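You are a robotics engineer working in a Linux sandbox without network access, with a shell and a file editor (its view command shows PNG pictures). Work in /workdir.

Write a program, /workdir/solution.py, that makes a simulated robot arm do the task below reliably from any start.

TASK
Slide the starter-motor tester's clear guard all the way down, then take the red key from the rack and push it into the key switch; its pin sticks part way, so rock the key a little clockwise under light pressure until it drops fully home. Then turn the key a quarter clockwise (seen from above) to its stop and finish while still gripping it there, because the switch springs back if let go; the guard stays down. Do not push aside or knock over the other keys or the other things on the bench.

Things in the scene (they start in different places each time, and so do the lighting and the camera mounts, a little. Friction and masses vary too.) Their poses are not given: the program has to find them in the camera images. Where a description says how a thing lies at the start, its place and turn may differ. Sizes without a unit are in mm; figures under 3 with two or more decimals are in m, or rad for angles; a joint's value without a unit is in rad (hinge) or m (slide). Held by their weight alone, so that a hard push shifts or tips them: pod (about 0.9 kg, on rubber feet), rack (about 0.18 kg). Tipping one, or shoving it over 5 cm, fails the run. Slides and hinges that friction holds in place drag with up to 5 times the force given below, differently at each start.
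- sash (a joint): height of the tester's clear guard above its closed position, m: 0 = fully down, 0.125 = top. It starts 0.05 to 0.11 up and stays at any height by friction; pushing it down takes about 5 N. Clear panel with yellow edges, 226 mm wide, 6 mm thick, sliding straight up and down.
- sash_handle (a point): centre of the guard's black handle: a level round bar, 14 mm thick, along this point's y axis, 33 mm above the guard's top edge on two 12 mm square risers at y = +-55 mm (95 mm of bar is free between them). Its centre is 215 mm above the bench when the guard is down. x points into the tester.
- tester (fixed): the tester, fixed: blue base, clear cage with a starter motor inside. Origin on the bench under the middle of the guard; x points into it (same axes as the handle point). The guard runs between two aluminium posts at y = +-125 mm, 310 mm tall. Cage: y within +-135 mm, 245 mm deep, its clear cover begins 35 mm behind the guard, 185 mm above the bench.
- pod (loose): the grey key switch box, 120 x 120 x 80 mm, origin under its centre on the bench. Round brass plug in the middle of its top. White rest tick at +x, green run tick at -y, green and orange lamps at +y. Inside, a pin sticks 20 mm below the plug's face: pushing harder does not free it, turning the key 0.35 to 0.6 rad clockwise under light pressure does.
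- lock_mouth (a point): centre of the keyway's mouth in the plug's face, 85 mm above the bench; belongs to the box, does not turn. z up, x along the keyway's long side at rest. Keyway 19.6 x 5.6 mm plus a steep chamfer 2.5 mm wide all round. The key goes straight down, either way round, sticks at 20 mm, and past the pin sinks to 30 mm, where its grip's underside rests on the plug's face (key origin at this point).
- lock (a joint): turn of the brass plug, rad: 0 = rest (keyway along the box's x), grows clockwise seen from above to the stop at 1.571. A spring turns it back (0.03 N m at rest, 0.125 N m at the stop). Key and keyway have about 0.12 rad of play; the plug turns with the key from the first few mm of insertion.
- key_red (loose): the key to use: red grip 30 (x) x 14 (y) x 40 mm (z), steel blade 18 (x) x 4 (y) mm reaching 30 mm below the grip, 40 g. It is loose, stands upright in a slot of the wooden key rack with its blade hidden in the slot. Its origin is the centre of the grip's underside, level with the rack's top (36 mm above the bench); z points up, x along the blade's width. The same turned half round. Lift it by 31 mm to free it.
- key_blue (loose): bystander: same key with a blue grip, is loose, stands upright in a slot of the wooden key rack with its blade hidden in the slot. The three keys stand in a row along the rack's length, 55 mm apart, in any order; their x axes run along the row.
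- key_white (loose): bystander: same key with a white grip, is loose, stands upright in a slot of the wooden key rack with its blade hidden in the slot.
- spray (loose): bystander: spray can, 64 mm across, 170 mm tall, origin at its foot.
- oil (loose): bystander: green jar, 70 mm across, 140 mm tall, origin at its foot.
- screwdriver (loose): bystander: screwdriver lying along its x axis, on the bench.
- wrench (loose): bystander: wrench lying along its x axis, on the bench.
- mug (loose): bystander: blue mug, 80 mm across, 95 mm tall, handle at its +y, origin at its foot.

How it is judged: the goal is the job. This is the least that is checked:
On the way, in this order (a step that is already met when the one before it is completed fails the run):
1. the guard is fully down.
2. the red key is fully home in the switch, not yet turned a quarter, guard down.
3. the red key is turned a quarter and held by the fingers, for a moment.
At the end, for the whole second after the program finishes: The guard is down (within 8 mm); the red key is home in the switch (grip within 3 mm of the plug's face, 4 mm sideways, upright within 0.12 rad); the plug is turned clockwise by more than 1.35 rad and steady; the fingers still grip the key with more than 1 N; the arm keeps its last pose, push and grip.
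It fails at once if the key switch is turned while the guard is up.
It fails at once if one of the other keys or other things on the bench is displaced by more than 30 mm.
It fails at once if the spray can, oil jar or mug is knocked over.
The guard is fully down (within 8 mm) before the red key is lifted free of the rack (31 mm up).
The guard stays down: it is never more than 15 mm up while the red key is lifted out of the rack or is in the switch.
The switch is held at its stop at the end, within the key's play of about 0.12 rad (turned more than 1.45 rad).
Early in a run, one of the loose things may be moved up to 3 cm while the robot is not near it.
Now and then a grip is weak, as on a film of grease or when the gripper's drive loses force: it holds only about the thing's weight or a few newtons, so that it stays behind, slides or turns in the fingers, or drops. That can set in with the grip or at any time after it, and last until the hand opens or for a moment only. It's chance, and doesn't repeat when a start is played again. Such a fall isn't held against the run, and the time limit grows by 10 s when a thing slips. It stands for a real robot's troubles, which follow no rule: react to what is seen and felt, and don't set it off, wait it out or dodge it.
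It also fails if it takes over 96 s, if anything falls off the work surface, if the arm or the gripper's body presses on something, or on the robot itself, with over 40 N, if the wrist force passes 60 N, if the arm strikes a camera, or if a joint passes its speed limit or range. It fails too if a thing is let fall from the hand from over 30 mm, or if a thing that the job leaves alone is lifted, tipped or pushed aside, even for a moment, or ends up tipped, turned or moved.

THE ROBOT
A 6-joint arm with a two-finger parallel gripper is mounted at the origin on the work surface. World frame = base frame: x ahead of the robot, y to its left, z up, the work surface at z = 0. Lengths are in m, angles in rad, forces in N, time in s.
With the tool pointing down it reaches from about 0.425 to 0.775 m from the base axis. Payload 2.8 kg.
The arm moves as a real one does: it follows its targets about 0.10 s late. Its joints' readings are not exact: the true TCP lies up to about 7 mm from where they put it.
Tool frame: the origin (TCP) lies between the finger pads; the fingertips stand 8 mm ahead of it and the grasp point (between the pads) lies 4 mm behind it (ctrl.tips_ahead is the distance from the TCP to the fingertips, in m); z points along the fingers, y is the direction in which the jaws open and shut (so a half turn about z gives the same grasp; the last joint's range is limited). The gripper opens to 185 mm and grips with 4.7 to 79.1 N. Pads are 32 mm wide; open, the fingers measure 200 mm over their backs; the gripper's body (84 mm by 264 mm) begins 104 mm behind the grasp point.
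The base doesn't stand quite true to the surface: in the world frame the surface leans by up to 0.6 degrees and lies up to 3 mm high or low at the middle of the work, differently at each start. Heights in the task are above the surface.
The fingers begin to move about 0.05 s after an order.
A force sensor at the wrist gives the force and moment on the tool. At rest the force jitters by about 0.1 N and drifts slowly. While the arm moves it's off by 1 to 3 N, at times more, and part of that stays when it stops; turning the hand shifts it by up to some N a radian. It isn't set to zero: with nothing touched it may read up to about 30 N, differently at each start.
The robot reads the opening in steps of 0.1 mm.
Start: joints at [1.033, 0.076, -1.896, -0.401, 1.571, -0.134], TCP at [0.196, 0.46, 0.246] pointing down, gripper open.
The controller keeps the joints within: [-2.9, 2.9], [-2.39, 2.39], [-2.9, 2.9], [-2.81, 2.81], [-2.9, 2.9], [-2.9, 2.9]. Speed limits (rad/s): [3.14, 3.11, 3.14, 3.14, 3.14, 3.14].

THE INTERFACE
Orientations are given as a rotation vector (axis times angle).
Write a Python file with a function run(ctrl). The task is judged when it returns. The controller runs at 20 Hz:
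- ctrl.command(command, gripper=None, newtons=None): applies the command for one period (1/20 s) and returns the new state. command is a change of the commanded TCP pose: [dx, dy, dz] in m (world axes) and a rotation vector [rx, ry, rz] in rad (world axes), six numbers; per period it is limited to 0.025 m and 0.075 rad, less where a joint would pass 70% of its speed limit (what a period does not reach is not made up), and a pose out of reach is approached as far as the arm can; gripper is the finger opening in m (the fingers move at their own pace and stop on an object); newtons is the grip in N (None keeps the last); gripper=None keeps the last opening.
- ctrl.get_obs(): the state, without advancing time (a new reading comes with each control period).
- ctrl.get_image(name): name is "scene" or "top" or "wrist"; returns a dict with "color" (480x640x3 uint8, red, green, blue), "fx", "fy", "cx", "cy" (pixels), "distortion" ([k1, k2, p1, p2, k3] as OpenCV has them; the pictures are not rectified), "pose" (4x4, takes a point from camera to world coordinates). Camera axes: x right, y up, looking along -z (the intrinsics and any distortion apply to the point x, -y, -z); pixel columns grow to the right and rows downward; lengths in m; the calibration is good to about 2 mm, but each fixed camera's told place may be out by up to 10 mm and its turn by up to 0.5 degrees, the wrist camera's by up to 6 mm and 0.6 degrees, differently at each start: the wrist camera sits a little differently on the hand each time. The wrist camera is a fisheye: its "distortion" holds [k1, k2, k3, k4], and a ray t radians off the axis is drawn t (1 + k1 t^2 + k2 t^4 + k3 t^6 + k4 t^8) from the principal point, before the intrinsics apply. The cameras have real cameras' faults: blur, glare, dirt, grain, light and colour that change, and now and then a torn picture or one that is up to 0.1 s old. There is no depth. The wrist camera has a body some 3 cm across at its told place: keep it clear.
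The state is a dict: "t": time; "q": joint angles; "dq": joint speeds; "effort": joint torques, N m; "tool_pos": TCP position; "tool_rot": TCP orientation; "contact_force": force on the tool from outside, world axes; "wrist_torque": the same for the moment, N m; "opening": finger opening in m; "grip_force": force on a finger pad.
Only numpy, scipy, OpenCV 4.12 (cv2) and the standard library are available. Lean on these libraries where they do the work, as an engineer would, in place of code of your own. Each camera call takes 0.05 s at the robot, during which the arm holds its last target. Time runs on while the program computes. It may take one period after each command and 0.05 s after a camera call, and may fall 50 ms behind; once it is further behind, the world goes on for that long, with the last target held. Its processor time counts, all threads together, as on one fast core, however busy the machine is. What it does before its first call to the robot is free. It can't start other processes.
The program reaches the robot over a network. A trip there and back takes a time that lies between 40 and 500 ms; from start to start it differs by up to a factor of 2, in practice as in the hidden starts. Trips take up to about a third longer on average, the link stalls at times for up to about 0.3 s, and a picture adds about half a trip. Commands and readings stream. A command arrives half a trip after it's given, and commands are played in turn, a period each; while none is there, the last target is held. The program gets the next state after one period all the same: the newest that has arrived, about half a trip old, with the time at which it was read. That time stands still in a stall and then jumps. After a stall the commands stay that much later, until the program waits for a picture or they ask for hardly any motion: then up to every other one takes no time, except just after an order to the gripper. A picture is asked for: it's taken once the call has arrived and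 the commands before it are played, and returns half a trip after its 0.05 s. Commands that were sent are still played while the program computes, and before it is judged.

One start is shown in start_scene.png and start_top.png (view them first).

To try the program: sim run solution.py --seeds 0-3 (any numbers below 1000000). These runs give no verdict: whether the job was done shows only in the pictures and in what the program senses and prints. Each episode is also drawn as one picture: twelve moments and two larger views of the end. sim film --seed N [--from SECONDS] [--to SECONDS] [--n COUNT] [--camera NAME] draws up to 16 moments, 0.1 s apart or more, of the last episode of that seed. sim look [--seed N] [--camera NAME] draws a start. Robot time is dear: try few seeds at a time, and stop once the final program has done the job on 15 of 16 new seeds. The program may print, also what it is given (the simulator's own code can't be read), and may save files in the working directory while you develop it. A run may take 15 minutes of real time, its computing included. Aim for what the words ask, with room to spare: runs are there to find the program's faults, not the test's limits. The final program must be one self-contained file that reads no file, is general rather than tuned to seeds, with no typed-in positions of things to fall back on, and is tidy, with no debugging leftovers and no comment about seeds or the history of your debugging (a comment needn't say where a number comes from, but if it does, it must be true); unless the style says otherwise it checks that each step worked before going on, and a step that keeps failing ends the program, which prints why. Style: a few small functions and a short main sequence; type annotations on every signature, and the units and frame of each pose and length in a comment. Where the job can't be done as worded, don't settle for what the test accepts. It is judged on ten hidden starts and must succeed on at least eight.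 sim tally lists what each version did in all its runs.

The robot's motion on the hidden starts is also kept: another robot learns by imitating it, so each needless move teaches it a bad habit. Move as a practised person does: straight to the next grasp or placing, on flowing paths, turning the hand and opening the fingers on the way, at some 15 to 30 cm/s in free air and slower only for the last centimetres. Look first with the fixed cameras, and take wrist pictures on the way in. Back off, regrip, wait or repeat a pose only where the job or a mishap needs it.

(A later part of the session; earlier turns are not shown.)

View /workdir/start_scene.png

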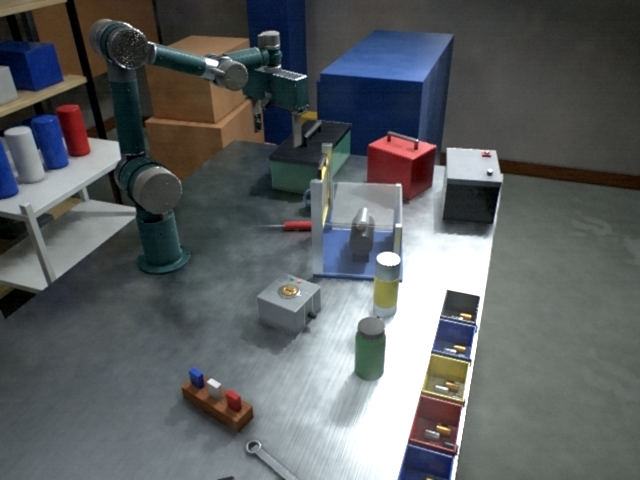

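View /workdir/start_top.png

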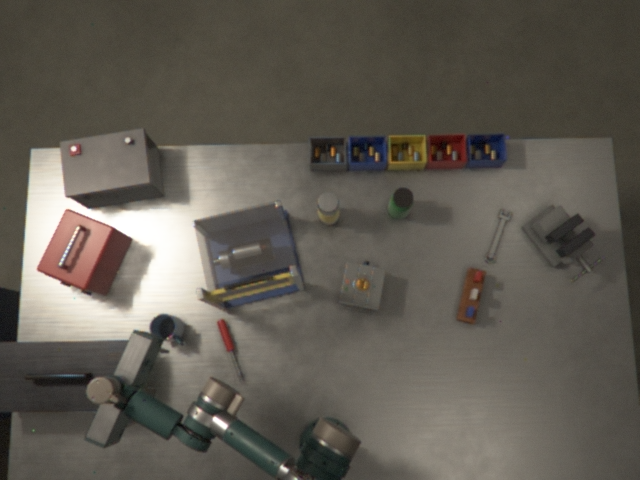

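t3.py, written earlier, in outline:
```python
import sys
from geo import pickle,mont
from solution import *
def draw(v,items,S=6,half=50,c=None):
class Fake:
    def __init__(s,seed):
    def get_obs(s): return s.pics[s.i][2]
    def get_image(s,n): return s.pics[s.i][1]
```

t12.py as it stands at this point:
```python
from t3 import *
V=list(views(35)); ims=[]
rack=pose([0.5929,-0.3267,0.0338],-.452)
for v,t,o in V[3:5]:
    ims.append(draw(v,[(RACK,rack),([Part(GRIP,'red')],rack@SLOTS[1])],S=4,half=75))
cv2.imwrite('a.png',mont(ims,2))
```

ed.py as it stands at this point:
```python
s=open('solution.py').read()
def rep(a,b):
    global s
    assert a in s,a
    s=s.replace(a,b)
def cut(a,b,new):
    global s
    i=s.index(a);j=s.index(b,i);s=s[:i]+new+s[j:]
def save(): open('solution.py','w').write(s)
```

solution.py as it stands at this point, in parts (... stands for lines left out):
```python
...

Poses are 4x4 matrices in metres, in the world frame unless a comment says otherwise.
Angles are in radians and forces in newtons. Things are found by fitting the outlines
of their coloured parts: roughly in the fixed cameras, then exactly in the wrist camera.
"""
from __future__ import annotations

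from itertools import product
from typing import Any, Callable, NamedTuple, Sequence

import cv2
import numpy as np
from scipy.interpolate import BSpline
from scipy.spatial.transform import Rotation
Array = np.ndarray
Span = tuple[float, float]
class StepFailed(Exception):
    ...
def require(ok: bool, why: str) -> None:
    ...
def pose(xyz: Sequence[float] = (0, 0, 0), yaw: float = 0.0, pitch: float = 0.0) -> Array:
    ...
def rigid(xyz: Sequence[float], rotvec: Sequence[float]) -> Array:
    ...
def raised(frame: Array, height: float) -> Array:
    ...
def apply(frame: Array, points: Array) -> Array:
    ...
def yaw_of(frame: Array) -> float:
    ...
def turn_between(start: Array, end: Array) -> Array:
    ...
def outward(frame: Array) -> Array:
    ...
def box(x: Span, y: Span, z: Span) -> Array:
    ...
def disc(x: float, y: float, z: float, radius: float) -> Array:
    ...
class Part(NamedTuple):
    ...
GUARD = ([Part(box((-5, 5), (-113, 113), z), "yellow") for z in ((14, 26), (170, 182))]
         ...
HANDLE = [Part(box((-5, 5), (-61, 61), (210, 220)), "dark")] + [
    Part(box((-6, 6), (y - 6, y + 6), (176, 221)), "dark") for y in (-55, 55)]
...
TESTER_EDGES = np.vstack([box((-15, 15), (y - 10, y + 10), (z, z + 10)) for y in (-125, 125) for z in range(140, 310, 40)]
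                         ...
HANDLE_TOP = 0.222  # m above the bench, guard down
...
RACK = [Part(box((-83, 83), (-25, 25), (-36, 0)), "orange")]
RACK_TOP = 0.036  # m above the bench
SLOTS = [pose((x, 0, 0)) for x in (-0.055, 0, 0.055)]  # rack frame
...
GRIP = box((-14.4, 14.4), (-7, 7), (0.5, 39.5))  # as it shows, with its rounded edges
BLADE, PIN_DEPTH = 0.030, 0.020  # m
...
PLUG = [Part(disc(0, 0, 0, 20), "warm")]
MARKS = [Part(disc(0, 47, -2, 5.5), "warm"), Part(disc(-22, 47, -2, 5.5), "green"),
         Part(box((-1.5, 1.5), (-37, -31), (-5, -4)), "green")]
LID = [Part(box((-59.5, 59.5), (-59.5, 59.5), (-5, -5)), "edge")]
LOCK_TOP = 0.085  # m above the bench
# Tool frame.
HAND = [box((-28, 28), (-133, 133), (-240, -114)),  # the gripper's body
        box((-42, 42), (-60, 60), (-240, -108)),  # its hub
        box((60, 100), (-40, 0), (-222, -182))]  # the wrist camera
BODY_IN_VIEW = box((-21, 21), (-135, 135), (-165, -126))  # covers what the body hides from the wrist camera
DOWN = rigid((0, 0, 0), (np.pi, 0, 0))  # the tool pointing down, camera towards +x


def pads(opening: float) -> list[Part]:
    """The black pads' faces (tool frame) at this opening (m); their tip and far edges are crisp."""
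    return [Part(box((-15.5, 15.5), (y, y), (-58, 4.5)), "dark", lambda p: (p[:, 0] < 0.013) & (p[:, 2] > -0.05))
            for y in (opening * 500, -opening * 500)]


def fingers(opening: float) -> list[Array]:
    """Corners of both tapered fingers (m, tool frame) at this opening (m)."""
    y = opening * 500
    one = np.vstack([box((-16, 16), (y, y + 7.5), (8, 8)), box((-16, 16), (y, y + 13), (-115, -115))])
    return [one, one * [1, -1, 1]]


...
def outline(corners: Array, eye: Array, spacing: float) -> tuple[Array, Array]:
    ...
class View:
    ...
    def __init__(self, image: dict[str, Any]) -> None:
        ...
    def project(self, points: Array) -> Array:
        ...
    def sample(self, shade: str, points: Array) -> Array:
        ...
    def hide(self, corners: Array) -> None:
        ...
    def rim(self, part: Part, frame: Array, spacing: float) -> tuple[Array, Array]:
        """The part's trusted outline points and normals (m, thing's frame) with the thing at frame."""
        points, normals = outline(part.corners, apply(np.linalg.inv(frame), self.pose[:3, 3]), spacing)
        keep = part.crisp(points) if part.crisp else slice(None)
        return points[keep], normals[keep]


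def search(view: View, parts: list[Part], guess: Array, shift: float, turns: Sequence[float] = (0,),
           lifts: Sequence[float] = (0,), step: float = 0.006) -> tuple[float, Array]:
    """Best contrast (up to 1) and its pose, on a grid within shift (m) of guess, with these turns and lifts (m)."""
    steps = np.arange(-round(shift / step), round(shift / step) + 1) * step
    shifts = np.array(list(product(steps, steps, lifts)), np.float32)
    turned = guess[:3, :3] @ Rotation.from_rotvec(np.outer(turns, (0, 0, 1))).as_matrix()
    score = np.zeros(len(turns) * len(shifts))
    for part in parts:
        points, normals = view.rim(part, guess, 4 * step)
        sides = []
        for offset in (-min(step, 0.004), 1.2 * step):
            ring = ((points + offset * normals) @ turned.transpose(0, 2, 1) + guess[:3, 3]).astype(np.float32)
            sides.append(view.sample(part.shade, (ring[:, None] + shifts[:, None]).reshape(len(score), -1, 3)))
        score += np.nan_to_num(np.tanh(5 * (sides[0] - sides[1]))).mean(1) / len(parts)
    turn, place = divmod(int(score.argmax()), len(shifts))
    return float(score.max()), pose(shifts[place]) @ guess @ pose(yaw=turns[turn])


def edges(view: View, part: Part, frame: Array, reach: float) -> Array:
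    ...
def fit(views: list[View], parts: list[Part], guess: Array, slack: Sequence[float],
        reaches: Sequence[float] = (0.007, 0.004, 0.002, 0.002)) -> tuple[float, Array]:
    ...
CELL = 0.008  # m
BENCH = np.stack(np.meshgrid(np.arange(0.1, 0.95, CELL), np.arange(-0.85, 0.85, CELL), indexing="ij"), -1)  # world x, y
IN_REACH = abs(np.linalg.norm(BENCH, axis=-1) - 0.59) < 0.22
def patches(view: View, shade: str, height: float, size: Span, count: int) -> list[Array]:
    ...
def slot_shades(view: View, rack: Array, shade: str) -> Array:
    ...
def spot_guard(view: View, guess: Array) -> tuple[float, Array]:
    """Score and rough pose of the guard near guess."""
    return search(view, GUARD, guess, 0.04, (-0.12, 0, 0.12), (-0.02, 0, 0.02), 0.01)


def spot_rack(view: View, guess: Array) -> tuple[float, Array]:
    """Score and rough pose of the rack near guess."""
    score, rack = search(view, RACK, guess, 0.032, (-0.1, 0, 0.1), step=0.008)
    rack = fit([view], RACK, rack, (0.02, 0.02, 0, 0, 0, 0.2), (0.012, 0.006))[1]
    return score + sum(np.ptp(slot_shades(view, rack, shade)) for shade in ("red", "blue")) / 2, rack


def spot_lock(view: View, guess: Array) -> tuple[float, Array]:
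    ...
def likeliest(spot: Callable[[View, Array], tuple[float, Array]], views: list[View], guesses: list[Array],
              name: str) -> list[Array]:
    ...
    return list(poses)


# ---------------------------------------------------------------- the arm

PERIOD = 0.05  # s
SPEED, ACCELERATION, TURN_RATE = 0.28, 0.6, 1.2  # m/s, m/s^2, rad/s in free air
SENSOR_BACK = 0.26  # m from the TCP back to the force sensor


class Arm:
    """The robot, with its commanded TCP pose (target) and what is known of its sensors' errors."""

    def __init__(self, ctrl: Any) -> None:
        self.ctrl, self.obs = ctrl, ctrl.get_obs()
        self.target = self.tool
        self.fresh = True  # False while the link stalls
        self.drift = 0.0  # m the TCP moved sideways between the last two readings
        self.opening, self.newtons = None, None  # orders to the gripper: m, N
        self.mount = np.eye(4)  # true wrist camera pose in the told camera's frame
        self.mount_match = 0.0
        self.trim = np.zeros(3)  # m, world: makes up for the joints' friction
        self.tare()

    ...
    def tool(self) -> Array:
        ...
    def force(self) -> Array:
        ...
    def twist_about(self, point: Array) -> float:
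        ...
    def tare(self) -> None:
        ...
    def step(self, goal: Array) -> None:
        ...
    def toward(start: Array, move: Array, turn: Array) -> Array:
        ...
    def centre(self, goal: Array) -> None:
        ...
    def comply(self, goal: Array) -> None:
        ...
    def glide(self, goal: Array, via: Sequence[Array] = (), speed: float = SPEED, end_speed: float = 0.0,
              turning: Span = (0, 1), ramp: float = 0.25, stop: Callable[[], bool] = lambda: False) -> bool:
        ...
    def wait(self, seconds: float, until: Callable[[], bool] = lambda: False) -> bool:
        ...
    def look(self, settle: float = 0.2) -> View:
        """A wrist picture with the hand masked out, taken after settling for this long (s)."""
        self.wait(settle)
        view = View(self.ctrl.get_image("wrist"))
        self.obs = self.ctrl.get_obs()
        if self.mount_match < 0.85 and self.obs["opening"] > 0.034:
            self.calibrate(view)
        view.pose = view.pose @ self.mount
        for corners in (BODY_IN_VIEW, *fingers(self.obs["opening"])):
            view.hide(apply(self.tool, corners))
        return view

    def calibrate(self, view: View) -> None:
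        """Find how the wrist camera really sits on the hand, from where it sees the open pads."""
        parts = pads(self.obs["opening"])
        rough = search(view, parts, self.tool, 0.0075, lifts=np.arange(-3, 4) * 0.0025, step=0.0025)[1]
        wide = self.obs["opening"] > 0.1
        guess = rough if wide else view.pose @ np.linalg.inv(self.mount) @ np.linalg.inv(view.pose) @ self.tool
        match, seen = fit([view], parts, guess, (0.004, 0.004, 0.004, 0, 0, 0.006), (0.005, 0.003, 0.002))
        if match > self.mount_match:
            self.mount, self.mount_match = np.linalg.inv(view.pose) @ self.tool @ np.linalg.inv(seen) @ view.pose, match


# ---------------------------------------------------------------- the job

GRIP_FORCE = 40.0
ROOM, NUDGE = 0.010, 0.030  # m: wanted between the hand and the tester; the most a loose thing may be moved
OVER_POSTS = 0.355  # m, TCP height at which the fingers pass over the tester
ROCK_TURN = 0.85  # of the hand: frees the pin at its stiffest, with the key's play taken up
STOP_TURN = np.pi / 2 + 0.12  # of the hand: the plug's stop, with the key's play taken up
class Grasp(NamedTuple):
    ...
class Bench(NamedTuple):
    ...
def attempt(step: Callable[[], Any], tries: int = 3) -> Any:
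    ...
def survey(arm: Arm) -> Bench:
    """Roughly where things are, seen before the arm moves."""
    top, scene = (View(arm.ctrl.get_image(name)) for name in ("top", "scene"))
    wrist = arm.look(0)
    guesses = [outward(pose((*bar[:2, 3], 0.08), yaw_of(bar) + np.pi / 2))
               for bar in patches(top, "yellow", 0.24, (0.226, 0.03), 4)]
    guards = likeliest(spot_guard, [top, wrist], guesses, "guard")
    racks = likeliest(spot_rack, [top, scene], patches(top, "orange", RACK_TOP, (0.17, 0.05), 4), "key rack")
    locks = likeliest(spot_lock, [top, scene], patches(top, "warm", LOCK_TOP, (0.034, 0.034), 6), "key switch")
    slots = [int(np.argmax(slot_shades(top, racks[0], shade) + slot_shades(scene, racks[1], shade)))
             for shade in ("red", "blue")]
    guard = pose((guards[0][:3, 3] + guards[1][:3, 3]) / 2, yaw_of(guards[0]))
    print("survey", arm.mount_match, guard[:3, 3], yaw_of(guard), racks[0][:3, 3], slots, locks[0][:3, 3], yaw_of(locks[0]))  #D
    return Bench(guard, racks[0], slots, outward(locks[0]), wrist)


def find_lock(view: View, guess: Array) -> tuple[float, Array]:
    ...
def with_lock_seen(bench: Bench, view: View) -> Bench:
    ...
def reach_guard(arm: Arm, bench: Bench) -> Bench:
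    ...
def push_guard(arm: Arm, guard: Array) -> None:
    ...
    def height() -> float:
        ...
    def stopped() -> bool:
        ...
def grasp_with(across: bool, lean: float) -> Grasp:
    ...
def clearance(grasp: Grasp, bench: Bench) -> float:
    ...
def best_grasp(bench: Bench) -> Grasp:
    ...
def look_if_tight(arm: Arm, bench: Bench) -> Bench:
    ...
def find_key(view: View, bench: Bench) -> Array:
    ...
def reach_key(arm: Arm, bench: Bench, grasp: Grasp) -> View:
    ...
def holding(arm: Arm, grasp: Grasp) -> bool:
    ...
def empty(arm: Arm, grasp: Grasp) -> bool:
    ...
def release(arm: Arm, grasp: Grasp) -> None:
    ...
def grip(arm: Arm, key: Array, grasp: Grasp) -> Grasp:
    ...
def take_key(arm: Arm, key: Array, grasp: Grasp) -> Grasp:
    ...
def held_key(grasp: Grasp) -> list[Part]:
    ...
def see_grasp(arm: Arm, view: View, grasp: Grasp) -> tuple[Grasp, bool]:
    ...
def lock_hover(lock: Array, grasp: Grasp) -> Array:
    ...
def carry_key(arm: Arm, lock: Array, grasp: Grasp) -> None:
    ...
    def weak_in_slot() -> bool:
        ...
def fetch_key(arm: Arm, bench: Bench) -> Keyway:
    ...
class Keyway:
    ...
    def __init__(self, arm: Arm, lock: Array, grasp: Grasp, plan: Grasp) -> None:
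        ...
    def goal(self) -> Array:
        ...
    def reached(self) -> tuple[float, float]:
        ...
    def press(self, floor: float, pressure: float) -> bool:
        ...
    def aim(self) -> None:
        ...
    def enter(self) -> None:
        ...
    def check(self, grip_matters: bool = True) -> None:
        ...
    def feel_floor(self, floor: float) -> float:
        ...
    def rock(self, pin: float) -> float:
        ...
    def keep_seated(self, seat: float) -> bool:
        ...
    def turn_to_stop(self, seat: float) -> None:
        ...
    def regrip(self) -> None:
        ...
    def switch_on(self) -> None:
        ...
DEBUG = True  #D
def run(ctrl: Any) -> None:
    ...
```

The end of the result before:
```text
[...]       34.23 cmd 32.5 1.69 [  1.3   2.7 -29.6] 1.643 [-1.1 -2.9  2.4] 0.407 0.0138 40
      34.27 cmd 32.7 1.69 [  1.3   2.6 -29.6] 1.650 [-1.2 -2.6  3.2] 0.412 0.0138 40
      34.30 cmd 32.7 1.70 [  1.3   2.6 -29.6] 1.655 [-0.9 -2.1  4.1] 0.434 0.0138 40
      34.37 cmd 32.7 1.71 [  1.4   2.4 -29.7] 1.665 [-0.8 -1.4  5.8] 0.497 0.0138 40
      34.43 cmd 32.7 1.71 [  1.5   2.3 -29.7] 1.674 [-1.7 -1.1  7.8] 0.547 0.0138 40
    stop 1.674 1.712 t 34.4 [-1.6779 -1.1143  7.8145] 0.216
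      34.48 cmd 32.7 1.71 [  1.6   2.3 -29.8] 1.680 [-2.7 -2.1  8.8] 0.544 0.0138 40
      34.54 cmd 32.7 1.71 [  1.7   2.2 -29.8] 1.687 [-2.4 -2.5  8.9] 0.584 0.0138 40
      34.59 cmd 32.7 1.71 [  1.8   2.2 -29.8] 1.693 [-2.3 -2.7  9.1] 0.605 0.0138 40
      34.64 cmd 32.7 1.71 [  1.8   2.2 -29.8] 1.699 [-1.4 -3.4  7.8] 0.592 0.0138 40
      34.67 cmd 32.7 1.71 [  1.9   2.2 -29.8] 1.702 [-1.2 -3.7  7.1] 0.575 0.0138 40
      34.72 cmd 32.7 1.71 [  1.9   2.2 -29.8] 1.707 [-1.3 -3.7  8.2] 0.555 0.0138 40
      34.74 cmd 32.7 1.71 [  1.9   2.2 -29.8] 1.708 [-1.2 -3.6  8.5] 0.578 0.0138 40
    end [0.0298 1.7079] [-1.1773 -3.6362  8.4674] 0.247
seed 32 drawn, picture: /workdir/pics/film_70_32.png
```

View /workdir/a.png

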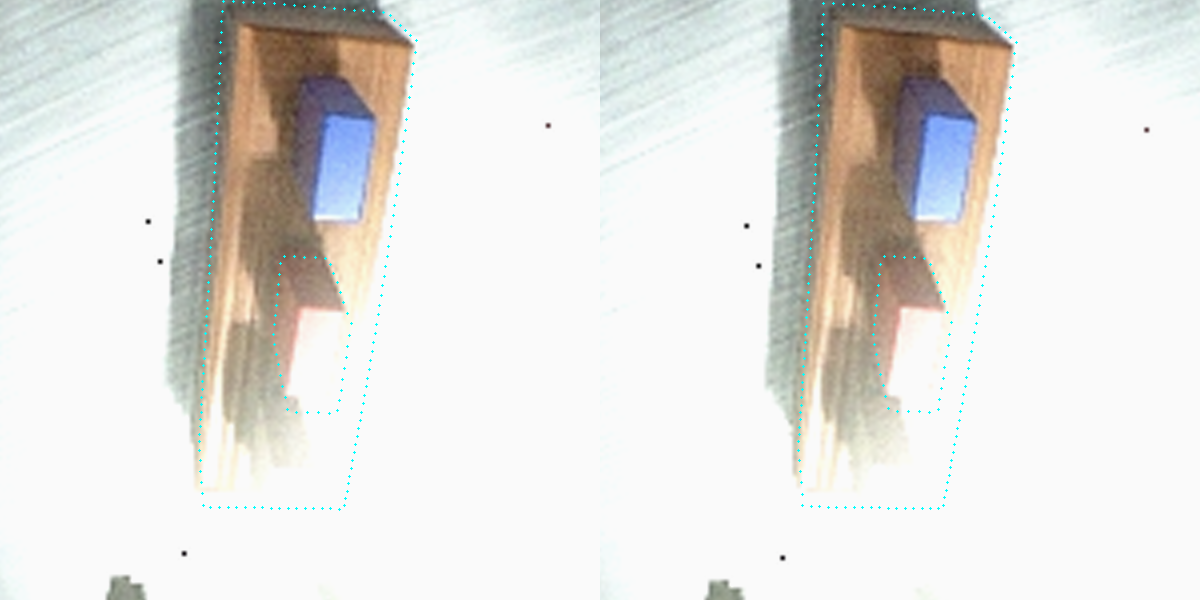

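```bash
cd /workdir && cat > t12.py <<'E'
from t3 import *
import glob
for seed in (35,11,30,16,9,20):
  f=Fake(seed);a=Arm(f);ims=[]
  for f.i in range(2,len(f.pics)):
    if f.pics[f.i][0]=='wrist':
        v=a.look(0);print(seed,'%.1f'%a.obs['t'],'%.2f'%a.mount_match,a.mount[:3,3]*1000,Rotation.from_matrix(a.mount[:3,:3]).as_rotvec(),a.obs['q'])
        if seed==35: ims.append(draw(v,[(pads(a.obs['opening']),a.tool)],S=2,half=150))
  if seed==35: cv2.imwrite('a.png',mont(ims[:4],2))
  o=f.pics[0][2];T=rigid(o['tool_pos'],o['tool_rot']);err=[]
  for c,g,o in f.log:
    T=Arm.toward(T,c[:3],c[3:])
  print(' final target err',T[:3,3]-o['tool_pos'],turn_between(T,rigid(o['tool_pos'],o['tool_rot'])), 'max dq',np.abs([l[2]['dq'] for l in f.log]).max(0))
E
python3 t12.py
```

View /workdir/a.png

```text
35 0.7 0.67 [ 6.7554 -2.0177 -9.842 ] [ 0.     -0.0001  0.0005] [ 1.033   0.0768 -1.8955 -0.4005  1.5708 -0.134 ]
35 3.8 0.67 [ 6.7554 -2.0177 -9.842 ] [ 0.     -0.0001  0.0005] [ 0.3149  0.1023 -1.4442  0.0219  1.57    0.4345]
35 10.7 0.67 [ 6.7554 -2.0177 -9.842 ] [ 0.     -0.0001  0.0005] [-0.2741  0.0437 -1.5814 -0.0559  1.5692  0.003 ]
35 13.4 0.67 [ 6.7554 -2.0177 -9.842 ] [ 0.     -0.0001  0.0005] [-0.5385  1.0886 -0.248   0.6993  1.5361 -0.0916]
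35 14.8 0.67 [ 6.7554 -2.0177 -9.842 ] [ 0.     -0.0001  0.0005] [-0.5365  1.0851 -0.2521  0.6993  1.535  -0.0916]
35 15.9 0.67 [ 6.7554 -2.0177 -9.842 ] [ 0.     -0.0001  0.0005] [-0.5365  1.0851 -0.2521  0.6993  1.535  -0.0916]
 final target err [ 0.0163 -0.0345 -0.0321] [-0.0506 -0.1233  0.04  ] max dq [0.5759 1.3148 2.2054 1.564  0.0582 0.7153]
11 0.9 1.00 [-3.5301  3.8464  4.3544] [ 0.     -0.001   0.0039] [ 1.033   0.0767 -1.8955 -0.4005  1.5708 -0.134 ]
11 4.4 1.00 [-3.5301  3.8464  4.3544] [ 0.     -0.001   0.0039] [ 0.2652  0.1562 -1.3818  0.0309  1.5698  0.4615]
11 12.5 1.00 [-3.5301  3.8464  4.3544] [ 0.     -0.001   0.0039] [-0.3599 -0.1851 -1.7891 -0.0345  1.5706 -0.3486]
11 16.5 1.00 [-3.5301  3.8464  4.3544] [ 0.     -0.001   0.0039] [-0.7603  0.3066 -1.9549 -0.4555  1.7646 -2.4645]
11 21.0 1.00 [-3.5301  3.8464  4.3544] [ 0.     -0.001   0.0039] [-0.4833  0.1236 -2.2173 -0.7145  1.8676 -1.7594]
11 32.1 1.00 [-3.5301  3.8464  4.3544] [ 0.     -0.001   0.0039] [-0.1613  0.5384 -2.7747 -2.0333  1.4764  0.303 ]
 final target err [ 0.0004 -0.0004 -0.0015] [-0.0031 -0.0046  0.003 ] max dq [0.6147 0.443  0.6303 0.8804 0.2019 1.4026]
30 0.9 0.97 [-0.193   1.807   5.3365] [-0.      0.0004 -0.0018] [ 1.033   0.0767 -1.8955 -0.4005  1.5708 -0.134 ]
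30 4.1 0.97 [-0.193   1.807   5.3365] [-0.      0.0004 -0.0018] [ 0.263   0.1543 -1.3838  0.0303  1.5708  0.2631]
30 11.6 0.97 [-0.193   1.807   5.3365] [-0.      0.0004 -0.0018] [-0.3174 -0.0182 -1.6446 -0.0571  1.5703 -0.2355]
30 14.5 0.97 [-0.193   1.807   5.3365] [-0.      0.0004 -0.0018] [-0.6167  0.7984 -1.0057  0.1318  1.4105 -0.3954]
30 19.4 0.97 [-0.193   1.807   5.3365] [-0.      0.0004 -0.0018] [-0.2528  0.3811 -1.5779  0.0089  1.5957  0.0606]
30 35.1 0.97 [-0.193   1.807   5.3365] [-0.      0.0004 -0.0018] [-0.3672  0.3862 -2.3138 -1.1723  1.9714  1.6695]
 final target err [-0.0023 -0.0015 -0.0029] [ 0.0004 -0.0053  0.0044] max dq [0.5696 0.9246 1.1109 0.8866 0.2331 0.6028]
16 0.6 1.00 [-0.2332  3.9853 -0.5014] [ 0.     -0.0007  0.0028] [ 1.033   0.0767 -1.8955 -0.4005  1.5708 -0.134 ]
16 3.1 1.00 [-0.2332  3.9853 -0.5014] [ 0.     -0.0007  0.0028] [ 0.3043  0.2582 -1.2515  0.0585  1.5708  0.3047]
16 10.9 1.00 [-0.2332  3.9853 -0.5014] [ 0.     -0.0007  0.0028] [-0.6156  0.4264 -1.9486 -0.8073  1.5715 -1.0387]
16 14.4 1.00 [-0.2332  3.9853 -0.5014] [ 0.     -0.0007  0.0028] [-0.3435  0.2904 -1.9855 -0.7071  1.5725 -0.5968]
16 22.8 1.00 [-0.2332  3.9853 -0.5014] [ 0.     -0.0007  0.0028] [-0.281   0.3929 -2.1138 -0.9399  1.5682  1.1829]
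 final target err [-0.0013 -0.0003 -0.0016] [-0.0036 -0.0032  0.0024] max dq [0.5454 0.4772 0.5006 0.761  0.0416 0.9979]
9 0.7 1.00 [-3.5179 -0.118   0.2562] [ 0.     -0.0003  0.0013] [ 1.033   0.0768 -1.8955 -0.4005  1.5708 -0.134 ]
9 3.6 1.00 [-3.5179 -0.118   0.2562] [ 0.     -0.0003  0.0013] [ 0.2486  0.5484 -0.8075  0.2098  1.5708  0.0535]
9 8.3 1.00 [-3.5179 -0.118   0.2562] [ 0.     -0.0003  0.0013] [ 0.2563  0.5277 -1.3568 -0.3226  1.5705  0.0397]
9 11.8 1.00 [-3.5179 -0.118   0.2562] [ 0.     -0.0003  0.0013] [-0.5869  0.5729 -1.6777 -0.6835  1.5711 -0.6446]
9 16.1 1.00 [-3.5179 -0.118   0.2562] [ 0.     -0.0003  0.0013] [-0.1224  0.2045 -2.1262 -0.7613  1.5721 -0.4317]
9 24.7 1.00 [-3.5179 -0.118   0.2562] [ 0.     -0.0003  0.0013] [-0.0296  0.3537 -2.1991 -0.983   1.5688  1.39  ]
 final target err [-0.    -0.     0.001] [-0.0021 -0.0009  0.0007] max dq [0.5056 0.5036 0.7867 0.7649 0.014  0.9985]
20 0.9 0.87 [-1.4453  0.8268 -2.287 ] [ 0.     -0.0005  0.002 ] [ 1.033   0.0767 -1.8965 -0.4005  1.5708 -0.134 ]
20 3.7 0.87 [-1.4453  0.8268 -2.287 ] [ 0.     -0.0005  0.002 ] [ 0.1926  0.2487 -1.2651  0.055   1.5708 -0.0037]
20 12.2 0.87 [-1.4453  0.8268 -2.287 ] [ 0.     -0.0005  0.002 ] [-0.8906  0.4787 -1.8561 -0.7674  1.5705 -0.3967]
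20 16.5 0.87 [-1.4453  0.8268 -2.287 ] [ 0.     -0.0005  0.002 ] [-0.4394  0.118  -2.237  -0.7855  1.5722 -0.8192]
20 25.7 0.87 [-1.4453  0.8268 -2.287 ] [ 0.     -0.0005  0.002 ] [-0.3781  0.252  -2.3895 -1.0758  1.5701  1.0087]
 final target err [-0.0009 -0.0006 -0.0012] [-0.0018 -0.0048  0.0204] max dq [0.5536 0.4975 0.5157 0.771  0.0411 0.9998]
```

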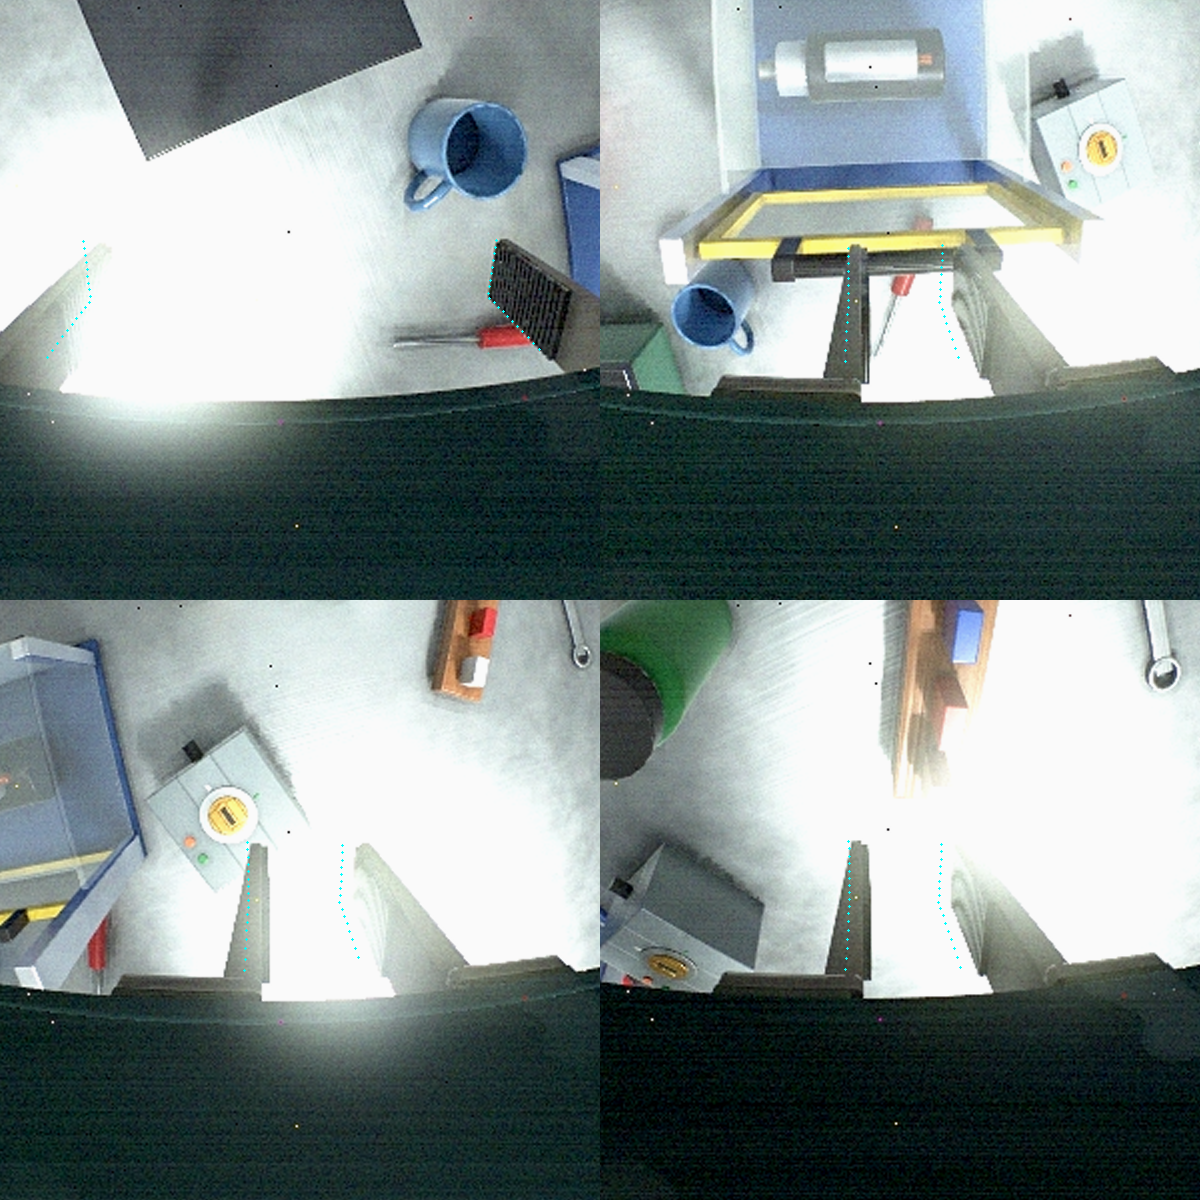

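```bash
cd /workdir && cat > fk.py <<'E'
from t3 import *
from scipy.optimize import least_squares
Q=[];P=[];Z=[]
for s in (35,11,30,6,9):
    for c,g,o in Fake(s).log[::7]:
        Q.append(o['q']);P.append(o['tool_pos']);Z.append(Rotation.from_rotvec(o['tool_rot']).as_matrix()[:,2])
Q,P,Z=map(np.array,(Q,P,Z))
def model(x):
    h,l2,l3,l4,lt,off,r0=x
    a2=Q[:,1];a3=a2-Q[:,2];a4=a3+Q[:,3]
    r=r0+l2*np.sin(a2)+l3*np.sin(a3)+l4*np.sin(a4);z=h+l2*np.cos(a2)+l3*np.cos(a3)+l4*np.cos(a4)
    c,s=np.cos(Q[:,0]),np.sin(Q[:,0])
    return np.c_[r*c-off*s,r*s+off*c,z]+lt*Z-P
r=least_squares(lambda x:model(x).ravel(),[.3,.3,.3,.1,.3,0,0]);print(r.x,np.abs(r.fun).max())
E
python3 fk.py
```

```bash
cd /workdir && cp solution.py sol_v11.py && cat > e.py <<'E'
from ed import *
import re
rep("from itertools import product","from copy import copy\nfrom itertools import product")
cut("def pads(","def fingers(","")
rep('''DOWN = rigid(''','''# A black pad's face with the fingers shut; its tip and far edges are crisp.
PAD = [Part(box((-15.5, 15.5), (0, 0), (-58, 4.5)), "dark", lambda p: (p[:, 0] < 0.013) & (p[:, 2] > -0.05))]
DOWN = rigid(''')
rep('''def search(view: View, parts''','''def search(views: list[View], parts''')
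rep('''    for part in parts:
        points, normals = view.rim(part, guess, 4 * step)''','''    for view, part in product(views, parts):
        points, normals = view.rim(part, guess, 4 * step)''')
rep(".mean(1) / len(parts)",".mean(1) / len(parts) / len(views)")
rep("search(view, ","search([view], ")
rep('''        self.mount = np.eye(4)  # true wrist camera pose in the told camera's frame
        self.mount_match = 0.0
''','''        self.pad_views: list[View] = []  # wrist pictures of one pad each, posed in the tool frame as if the pad were shut
        self.mount = np.zeros(3)  # m, tool frame: from the wrist camera's told place to its true one
''')
rep('''        if self.mount_match < 0.85 and self.obs["opening"] > 0.034:
            self.calibrate(view)
        view.pose = view.pose @ self.mount
''','''        if self.obs["opening"] > 0.034:
            self.calibrate(view)
        view.pose = pose(self.tool[:3, :3] @ self.mount) @ view.pose
''')
cut("    def calibrate(","# ---------------------------------------------------------------- the job",'''    def calibrate(self, view: View) -> None:
        """Find where the wrist camera really sits, from the open pads in this picture and the earlier ones."""
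        darkest = cv2.erode(view.image["color"][..., 1], np.ones((21, 21)))
        for side in (-0.5, 0.5):
            pad = copy(view)
            pad.pose = pose((0, side * self.obs["opening"], 0)) @ np.linalg.inv(self.tool) @ view.pose
            pad.hidden = np.where(darkest > GLARE, np.nan, view.hidden)
            self.pad_views.append(pad)
        rough = search(self.pad_views, PAD, pose(), 0.0075, lifts=np.arange(-3, 4) * 0.0025, step=0.0025)[1]
        self.mount = -fit(self.pad_views, PAD, rough, (0.004, 0.004, 0.004, 0, 0, 0), (0.005, 0.003, 0.002))[1][:3, 3]


''')
rep("SENSOR_BACK = 0.26","GLARE = 130  # grey level above which a black pad is too washed out to measure\nSENSOR_BACK = 0.26")
rep("arm.mount_match","arm.mount")
save()
E
python3 e.py; cat > t15.py <<'E'
from t3 import *
import sol_v11 as O,time
for seed in list(range(24))+list(range(30,36)):
  f=Fake(seed);a=Arm(f);b=O.Arm(f);out=[]
  for f.i in range(2,len(f.pics)):
    if f.pics[f.i][0]=='wrist' and f.pics[f.i][2]['opening']>.034:
        t=time.process_time();v=a.look(0);t=time.process_time()-t;w=b.look(0)
        out.append(str((a.tool[:3,:3].T@(v.pose-w.pose)[:3,3]*1000).round(1)))
  print(seed,'%.2f'%b.mount_match,(a.mount*1000).round(1),*out,'%.3f'%t)
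E
python3 t15.py
```

```text
[ 0.2636  0.3639  0.2775  0.2123  0.2716  0.0668 -0.    ] 7.090181219915337e-11
```

```text
0 1.00 [ 3.1 -1.9 -0.2] [-0.2 -0.4 -0.2] [-0.4 -0.3  0.1] [-0.4 -0.2  0.1] 0.038
1 1.00 [ 2.7  3.4 -0.8] [-0.1 -0.2  0.1] [-0.  -0.2 -0.1] [-0.1 -0.2  0.2] 0.039
2 0.98 [ 4.9 -1.3 -1.3] [0.3 0.5 0.2] [0.3 0.6 0.4] [0.2 1.  1.2] 0.038
3 1.00 [ 0.1 -0.4  0.7] [-0.  -0.1 -0. ] [-0.1 -0.1  0.2] [-0.1  0.1  0.2] 0.038
4 0.93 [-1.6 -0.6 -5.5] [-0.2 -0.3  0. ] [-0.2 -0.4  1.2] [-0.3 -0.2  0.5] [-0.4 -0.2  0.4] 0.048
5 1.00 [-5.2 -0.  -0.1] [0.1 0.4 0.1] [0.1 0.4 0.2] [-0.   0.3  0.2] [-1.3  2.4  4.2] 0.047
6 0.96 [-1.5 -0.5  6.1] [-0.2 -0.2 -0. ] [-0.2 -0.3  0.1] [-0.7  0.4  0.7] [-2.1  1.6  3.4] 0.048
7 1.00 [ 0.4  0.6 -0.1] [-0.1 -0.2 -0.1] [-0.1 -0.1  0. ] [-0.3 -0.   0.1] [-0.2  0.   0.1] 0.047
8 0.94 [2.1 1.5 1.1] [ 0.5  0.4 -0.2] [0.2 0.9 0.7] [0.2 0.9 1.4] 0.041
9 1.00 [-2.  -0.9  5.5] [0.  0.1 0. ] [0.1 0.3 0. ] [-1.8  2.6  4.9] [-2.   2.6  5.7] 0.047
10 1.00 [ 3.2  3.5 -4.3] [-0.1 -0.3 -0.1] [-0.4 -0.   0.3] [-0.4  0.   0.2] 0.039
11 1.00 [ 4.9 -2.6 -1.9] [0.3 0.5 0.3] [0.2 1.  0.9] [-1.7  3.1  5.6] [0.1 0.9 1.4] 0.047
12 1.00 [-1.4  0.3  1.8] [ 0.   0.1 -0.1] [ 0.   0.1 -0. ] [ 0.   0.1 -0.1] 0.039
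13 1.00 [ 0.3 -3.6  2. ] [0.2 0.4 0.1] [0.2 0.6 0.3] [0.2 0.9 0.9] 0.040
14 1.00 [0.7 0.5 3.2] [-0.  -0.  -0.1] [ 0.   0.1 -0. ] [-2.   2.3  4.1] 0.038
15 0.96 [0.1 5.2 1.9] [ 4.3  3.4 -9.2] [ 0.4  0.4 -1.4] [ 0.6  0.5 -1.1] [ 0.5  0.4 -0.7] 0.046
16 1.00 [3.9 0.7 2.3] [0.2 0.4 0.1] [0.1 0.6 0.2] [0.1 0.9 0.8] 0.038
17 1.00 [-2.7  0.3  2.7] [0.6 0.5 0.2] [0.2 0.8 0.8] [0.4 0.8 0.5] 0.037
18 1.00 [ 3.9 -1.1  3.1] [ 0.1  0.3 -0. ] [0.2 0.5 0.3] [0.1 0.6 0.7] [0.1 0.6 0.7] 0.043
19 1.00 [ 2.   2.6 -1.9] [0.4 0.5 0. ] [0.4 0.3 0. ] [0.3 0.6 0.1] [ 0.5  0.3 -0.1] 0.045
20 0.87 [ 0.4 -0.8  1. ] [ 0.1  0.3 -0.2] [ 0.1  0.3 -0.3] [ 0.2  0.7 -1.4] 0.038
21 1.00 [-1.7 -1.   1.1] [0.1 0.2 0. ] [0.1 0.6 0.9] [0.1 0.7 1. ] 0.037
22 0.99 [-0.6  0.8  1.2] [-0.1 -0.2 -0. ] [-0.  -0.1  0. ] [-2.6  2.5  5.2] 0.037
23 0.95 [ 2.1 -1.   4.9] [ 0.3  0.4 -0.1] [0.1 0.9 1. ] [0.2 1.1 1. ] 0.037
30 0.97 [ 2.9 -0.3 -4.5] [-0.  -0.2  0.1] [-0.1 -0.2  0.2] [-0.2 -0.2  0.2] [-0.2 -0.1  0.2] 0.045
31 1.00 [-2.5 -4.5  2.1] [ 0.9  0.3 -0.1] [0.1 1.4 2.1] [-0.   1.7  2.8] [-0.   1.6  2.7] 0.043
32 0.96 [0.4 0.6 0.5] [0.1 0.4 0. ] [0.4 0.  0.1] [0.3 0.1 0.2] 0.037
33 0.99 [-5.   0.2 -1.2] [0.1 0.6 0.5] [0.1 0.5 0.7] [0.1 0.9 1.4] 0.041
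34 0.97 [3.7 1.4 0.1] [ 0.1  0.2 -0.1] [0.1 0.5 0.6] [0.1 0.6 0.7] 0.056
35 0.67 [-1.5  0.7 -1.5] [-0.1  0.1  0.2] [  4.9  -5.8 -10.2] [  4.9  -5.8 -10.2] [  4.7  -6.  -10.4] [ 2.9 -6.  -3.4] [  2.9  -6.1 -10.6] 0.063
```

```bash
cd /workdir && cat > e.py <<'E'
from ed import *
rep('''        if self.obs["opening"] > 0.034:
''','''        if self.mount_match < 0.85 and self.obs["opening"] > 0.034:
''')
rep('''to its true one
''','''to its true one
        self.mount_match = 0.0  # share of the pads' outlines that bears the mount out
''')
rep('''        darkest = cv2.erode(view.image["color"][..., 1], np.ones((21, 21)))
''','')
rep('''            pad.hidden = np.where(darkest > GLARE, np.nan, view.hidden)
''','''            pad.hidden = np.zeros_like(view.hidden)
''')
rep("GLARE = 130  # grey level above which a black pad is too washed out to measure\n","")
rep('''        self.mount = -fit(self.pad_views, PAD, rough, (0.004, 0.004, 0.004, 0, 0, 0), (0.005, 0.003, 0.002))[1][:3, 3]
''','''        self.mount_match, seen = fit(self.pad_views, PAD, rough, (0.004, 0.004, 0.004, 0, 0, 0), (0.005, 0.003, 0.002))
        self.mount = -seen[:3, 3]
''')
save()
E
python3 e.py; sed -i "s/'%.2f'%b.mount_match/'%.2f %.2f'%(b.mount_match,a.mount_match)/" t15.py; python3 t15.py; cat > t12.py <<'E'
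from t3 import *
ims=[]
for v,t,o in list(views(35))[:4]:
    P=[Part(PAD[0].corners+[0,s*o['opening'],0],'dark',PAD[0].crisp) for s in (-.5,.5)]
    ims.append(draw(v,[(P,t)],S=2 if o['opening']>.1 else 5,half=150 if o['opening']>.1 else 60))
cv2.imwrite('a.png',mont(ims,2))
E
python3 t12.py
```

View /workdir/a.png

```text
0 1.00 1.00 [ 3.3 -2.1 -0.6] [-0.2 -0.4 -0.2] [-0.2 -0.4 -0.2] [-0.2 -0.4 -0.2] 0.011
1 1.00 1.00 [ 2.7  3.3 -1. ] [-0.1 -0.2  0.1] [-0.1 -0.2  0.1] [-0.1 -0.2  0.1] 0.012
2 0.98 0.98 [ 5.  -1.8 -2.3] [0.3 0.5 0.2] [0.3 0.5 0.2] [0.3 0.5 0.1] 0.012
3 1.00 1.00 [ 0.1 -0.6  0.5] [-0.  -0.1 -0. ] [-0.  -0.1 -0. ] [-0.  -0.1 -0. ] 0.011
4 0.93 0.95 [-1.3 -0.8 -5.9] [-0.2 -0.3  0. ] [-0.2 -0.3  0. ] [-0.2 -0.3  0. ] [-0.2 -0.3  0. ] 0.010
5 1.00 1.00 [-3.8 -2.1 -4.2] [0.1 0.4 0.1] [0.1 0.4 0.1] [0.2 0.4 0.1] [0.1 0.4 0.1] 0.010
6 0.96 0.96 [ 0.4 -2.3  2.7] [-0.2 -0.2 -0. ] [-0.2 -0.2 -0. ] [-0.2 -0.2 -0. ] [-0.2 -0.2 -0. ] 0.016
7 1.00 1.00 [ 0.6  0.4 -0.3] [-0.1 -0.2 -0.1] [-0.1 -0.2 -0.1] [-0.1 -0.2 -0.1] [-0.1 -0.2 -0.1] 0.010
8 0.94 0.94 [ 2.4  1.  -0.5] [ 0.5  0.4 -0.2] [ 0.5  0.4 -0.2] [ 0.5  0.4 -0.2] 0.010
9 1.00 1.00 [-0.  -3.4 -0.3] [0.  0.1 0. ] [0.  0.1 0. ] [0.  0.1 0. ] [0.  0.1 0. ] 0.010
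10 1.00 1.00 [ 3.5  3.2 -4.6] [-0.1 -0.3 -0.1] [-0.1 -0.3 -0.1] [-0.1 -0.3 -0.1] 0.010
11 1.00 1.00 [ 5.1 -3.  -3. ] [0.3 0.5 0.3] [0.3 0.5 0.3] [0.3 0.5 0.3] [0.3 0.5 0.3] 0.010
12 1.00 1.00 [-1.4  0.3  1.8] [ 0.   0.1 -0.1] [ 0.   0.1 -0.1] [ 0.   0.1 -0.1] 0.010
13 1.00 1.00 [ 0.3 -4.1  1.3] [0.2 0.4 0.1] [0.2 0.4 0.1] [0.2 0.4 0.1] 0.011
14 1.00 1.00 [ 2.8 -1.8 -1. ] [-0.  -0.  -0.1] [-0.  -0.  -0.1] [-0.  -0.  -0.1] 0.010
15 0.96 0.96 [-0.5  4.8  2.6] [-0.  0.  0.] [-0.  0.  0.] [-0.  0.  0.] [-0.  0.  0.] 0.010
16 1.00 1.00 [3.9 0.1 1.5] [0.2 0.4 0.1] [0.2 0.4 0.1] [0.2 0.4 0.1] 0.011
17 1.00 1.00 [-2.6 -0.   2.4] [0.6 0.5 0.2] [0.6 0.5 0.2] [0.6 0.5 0.2] 0.011
18 1.00 1.00 [ 4.  -1.3  2.3] [ 0.1  0.3 -0. ] [ 0.1  0.3 -0. ] [ 0.1  0.3 -0. ] [ 0.1  0.3 -0. ] 0.010
19 1.00 1.00 [ 2.   2.7 -1.9] [0.4 0.5 0. ] [0.4 0.5 0. ] [0.4 0.5 0. ] [0.4 0.5 0. ] 0.010
20 0.87 0.87 [ 0.4 -1.1  2.2] [ 0.1  0.3 -0.2] [ 0.1  0.3 -0.2] [ 0.1  0.3 -0.2] 0.010
21 1.00 1.00 [-1.7 -1.5  0.1] [0.1 0.2 0. ] [0.1 0.2 0. ] [0.1 0.2 0. ] 0.010
22 0.99 0.99 [ 1.9 -1.9 -4.1] [-0.1 -0.2 -0. ] [-0.1 -0.2 -0. ] [-0.1 -0.2 -0. ] 0.011
23 0.95 0.96 [ 2.2 -1.6  3.8] [ 0.3  0.4 -0.1] [ 0.3  0.4 -0.1] [ 0.3  0.4 -0.1] 0.012
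30 0.97 0.95 [ 3.  -0.4 -4.6] [-0.  -0.2  0.1] [-0.  -0.2  0.1] [-0.  -0.2  0.1] [-0.  -0.2  0.1] 0.012
31 1.00 0.78 [-2.5 -4.5  2.1] [ 0.9  0.3 -0.1] [0.1 1.4 2.1] [-0.   1.7  2.8] [-0.   1.6  2.7] 0.044
32 0.96 0.95 [0.3 0.9 0.4] [0.1 0.4 0. ] [0.1 0.4 0. ] [0.1 0.4 0. ] 0.011
33 0.99 0.99 [-5.  -0.1 -2.1] [0.1 0.6 0.5] [0.1 0.6 0.5] [0.1 0.6 0.5] 0.010
34 0.97 0.97 [ 3.6  1.  -0.6] [ 0.1  0.2 -0.1] [ 0.1  0.2 -0.1] [ 0.1  0.2 -0.1] 0.011
35 0.67 0.61 [-1.8  0.7  6.1] [-0.4  0.6  1. ] [  5.2  -6.2 -10.8] [ 5.  -6.  -9.3] [ 2.8 -6.  -2.7] [ 2.6 -6.  -2.6] [ 2.6 -6.1 -2.9] 0.060
```

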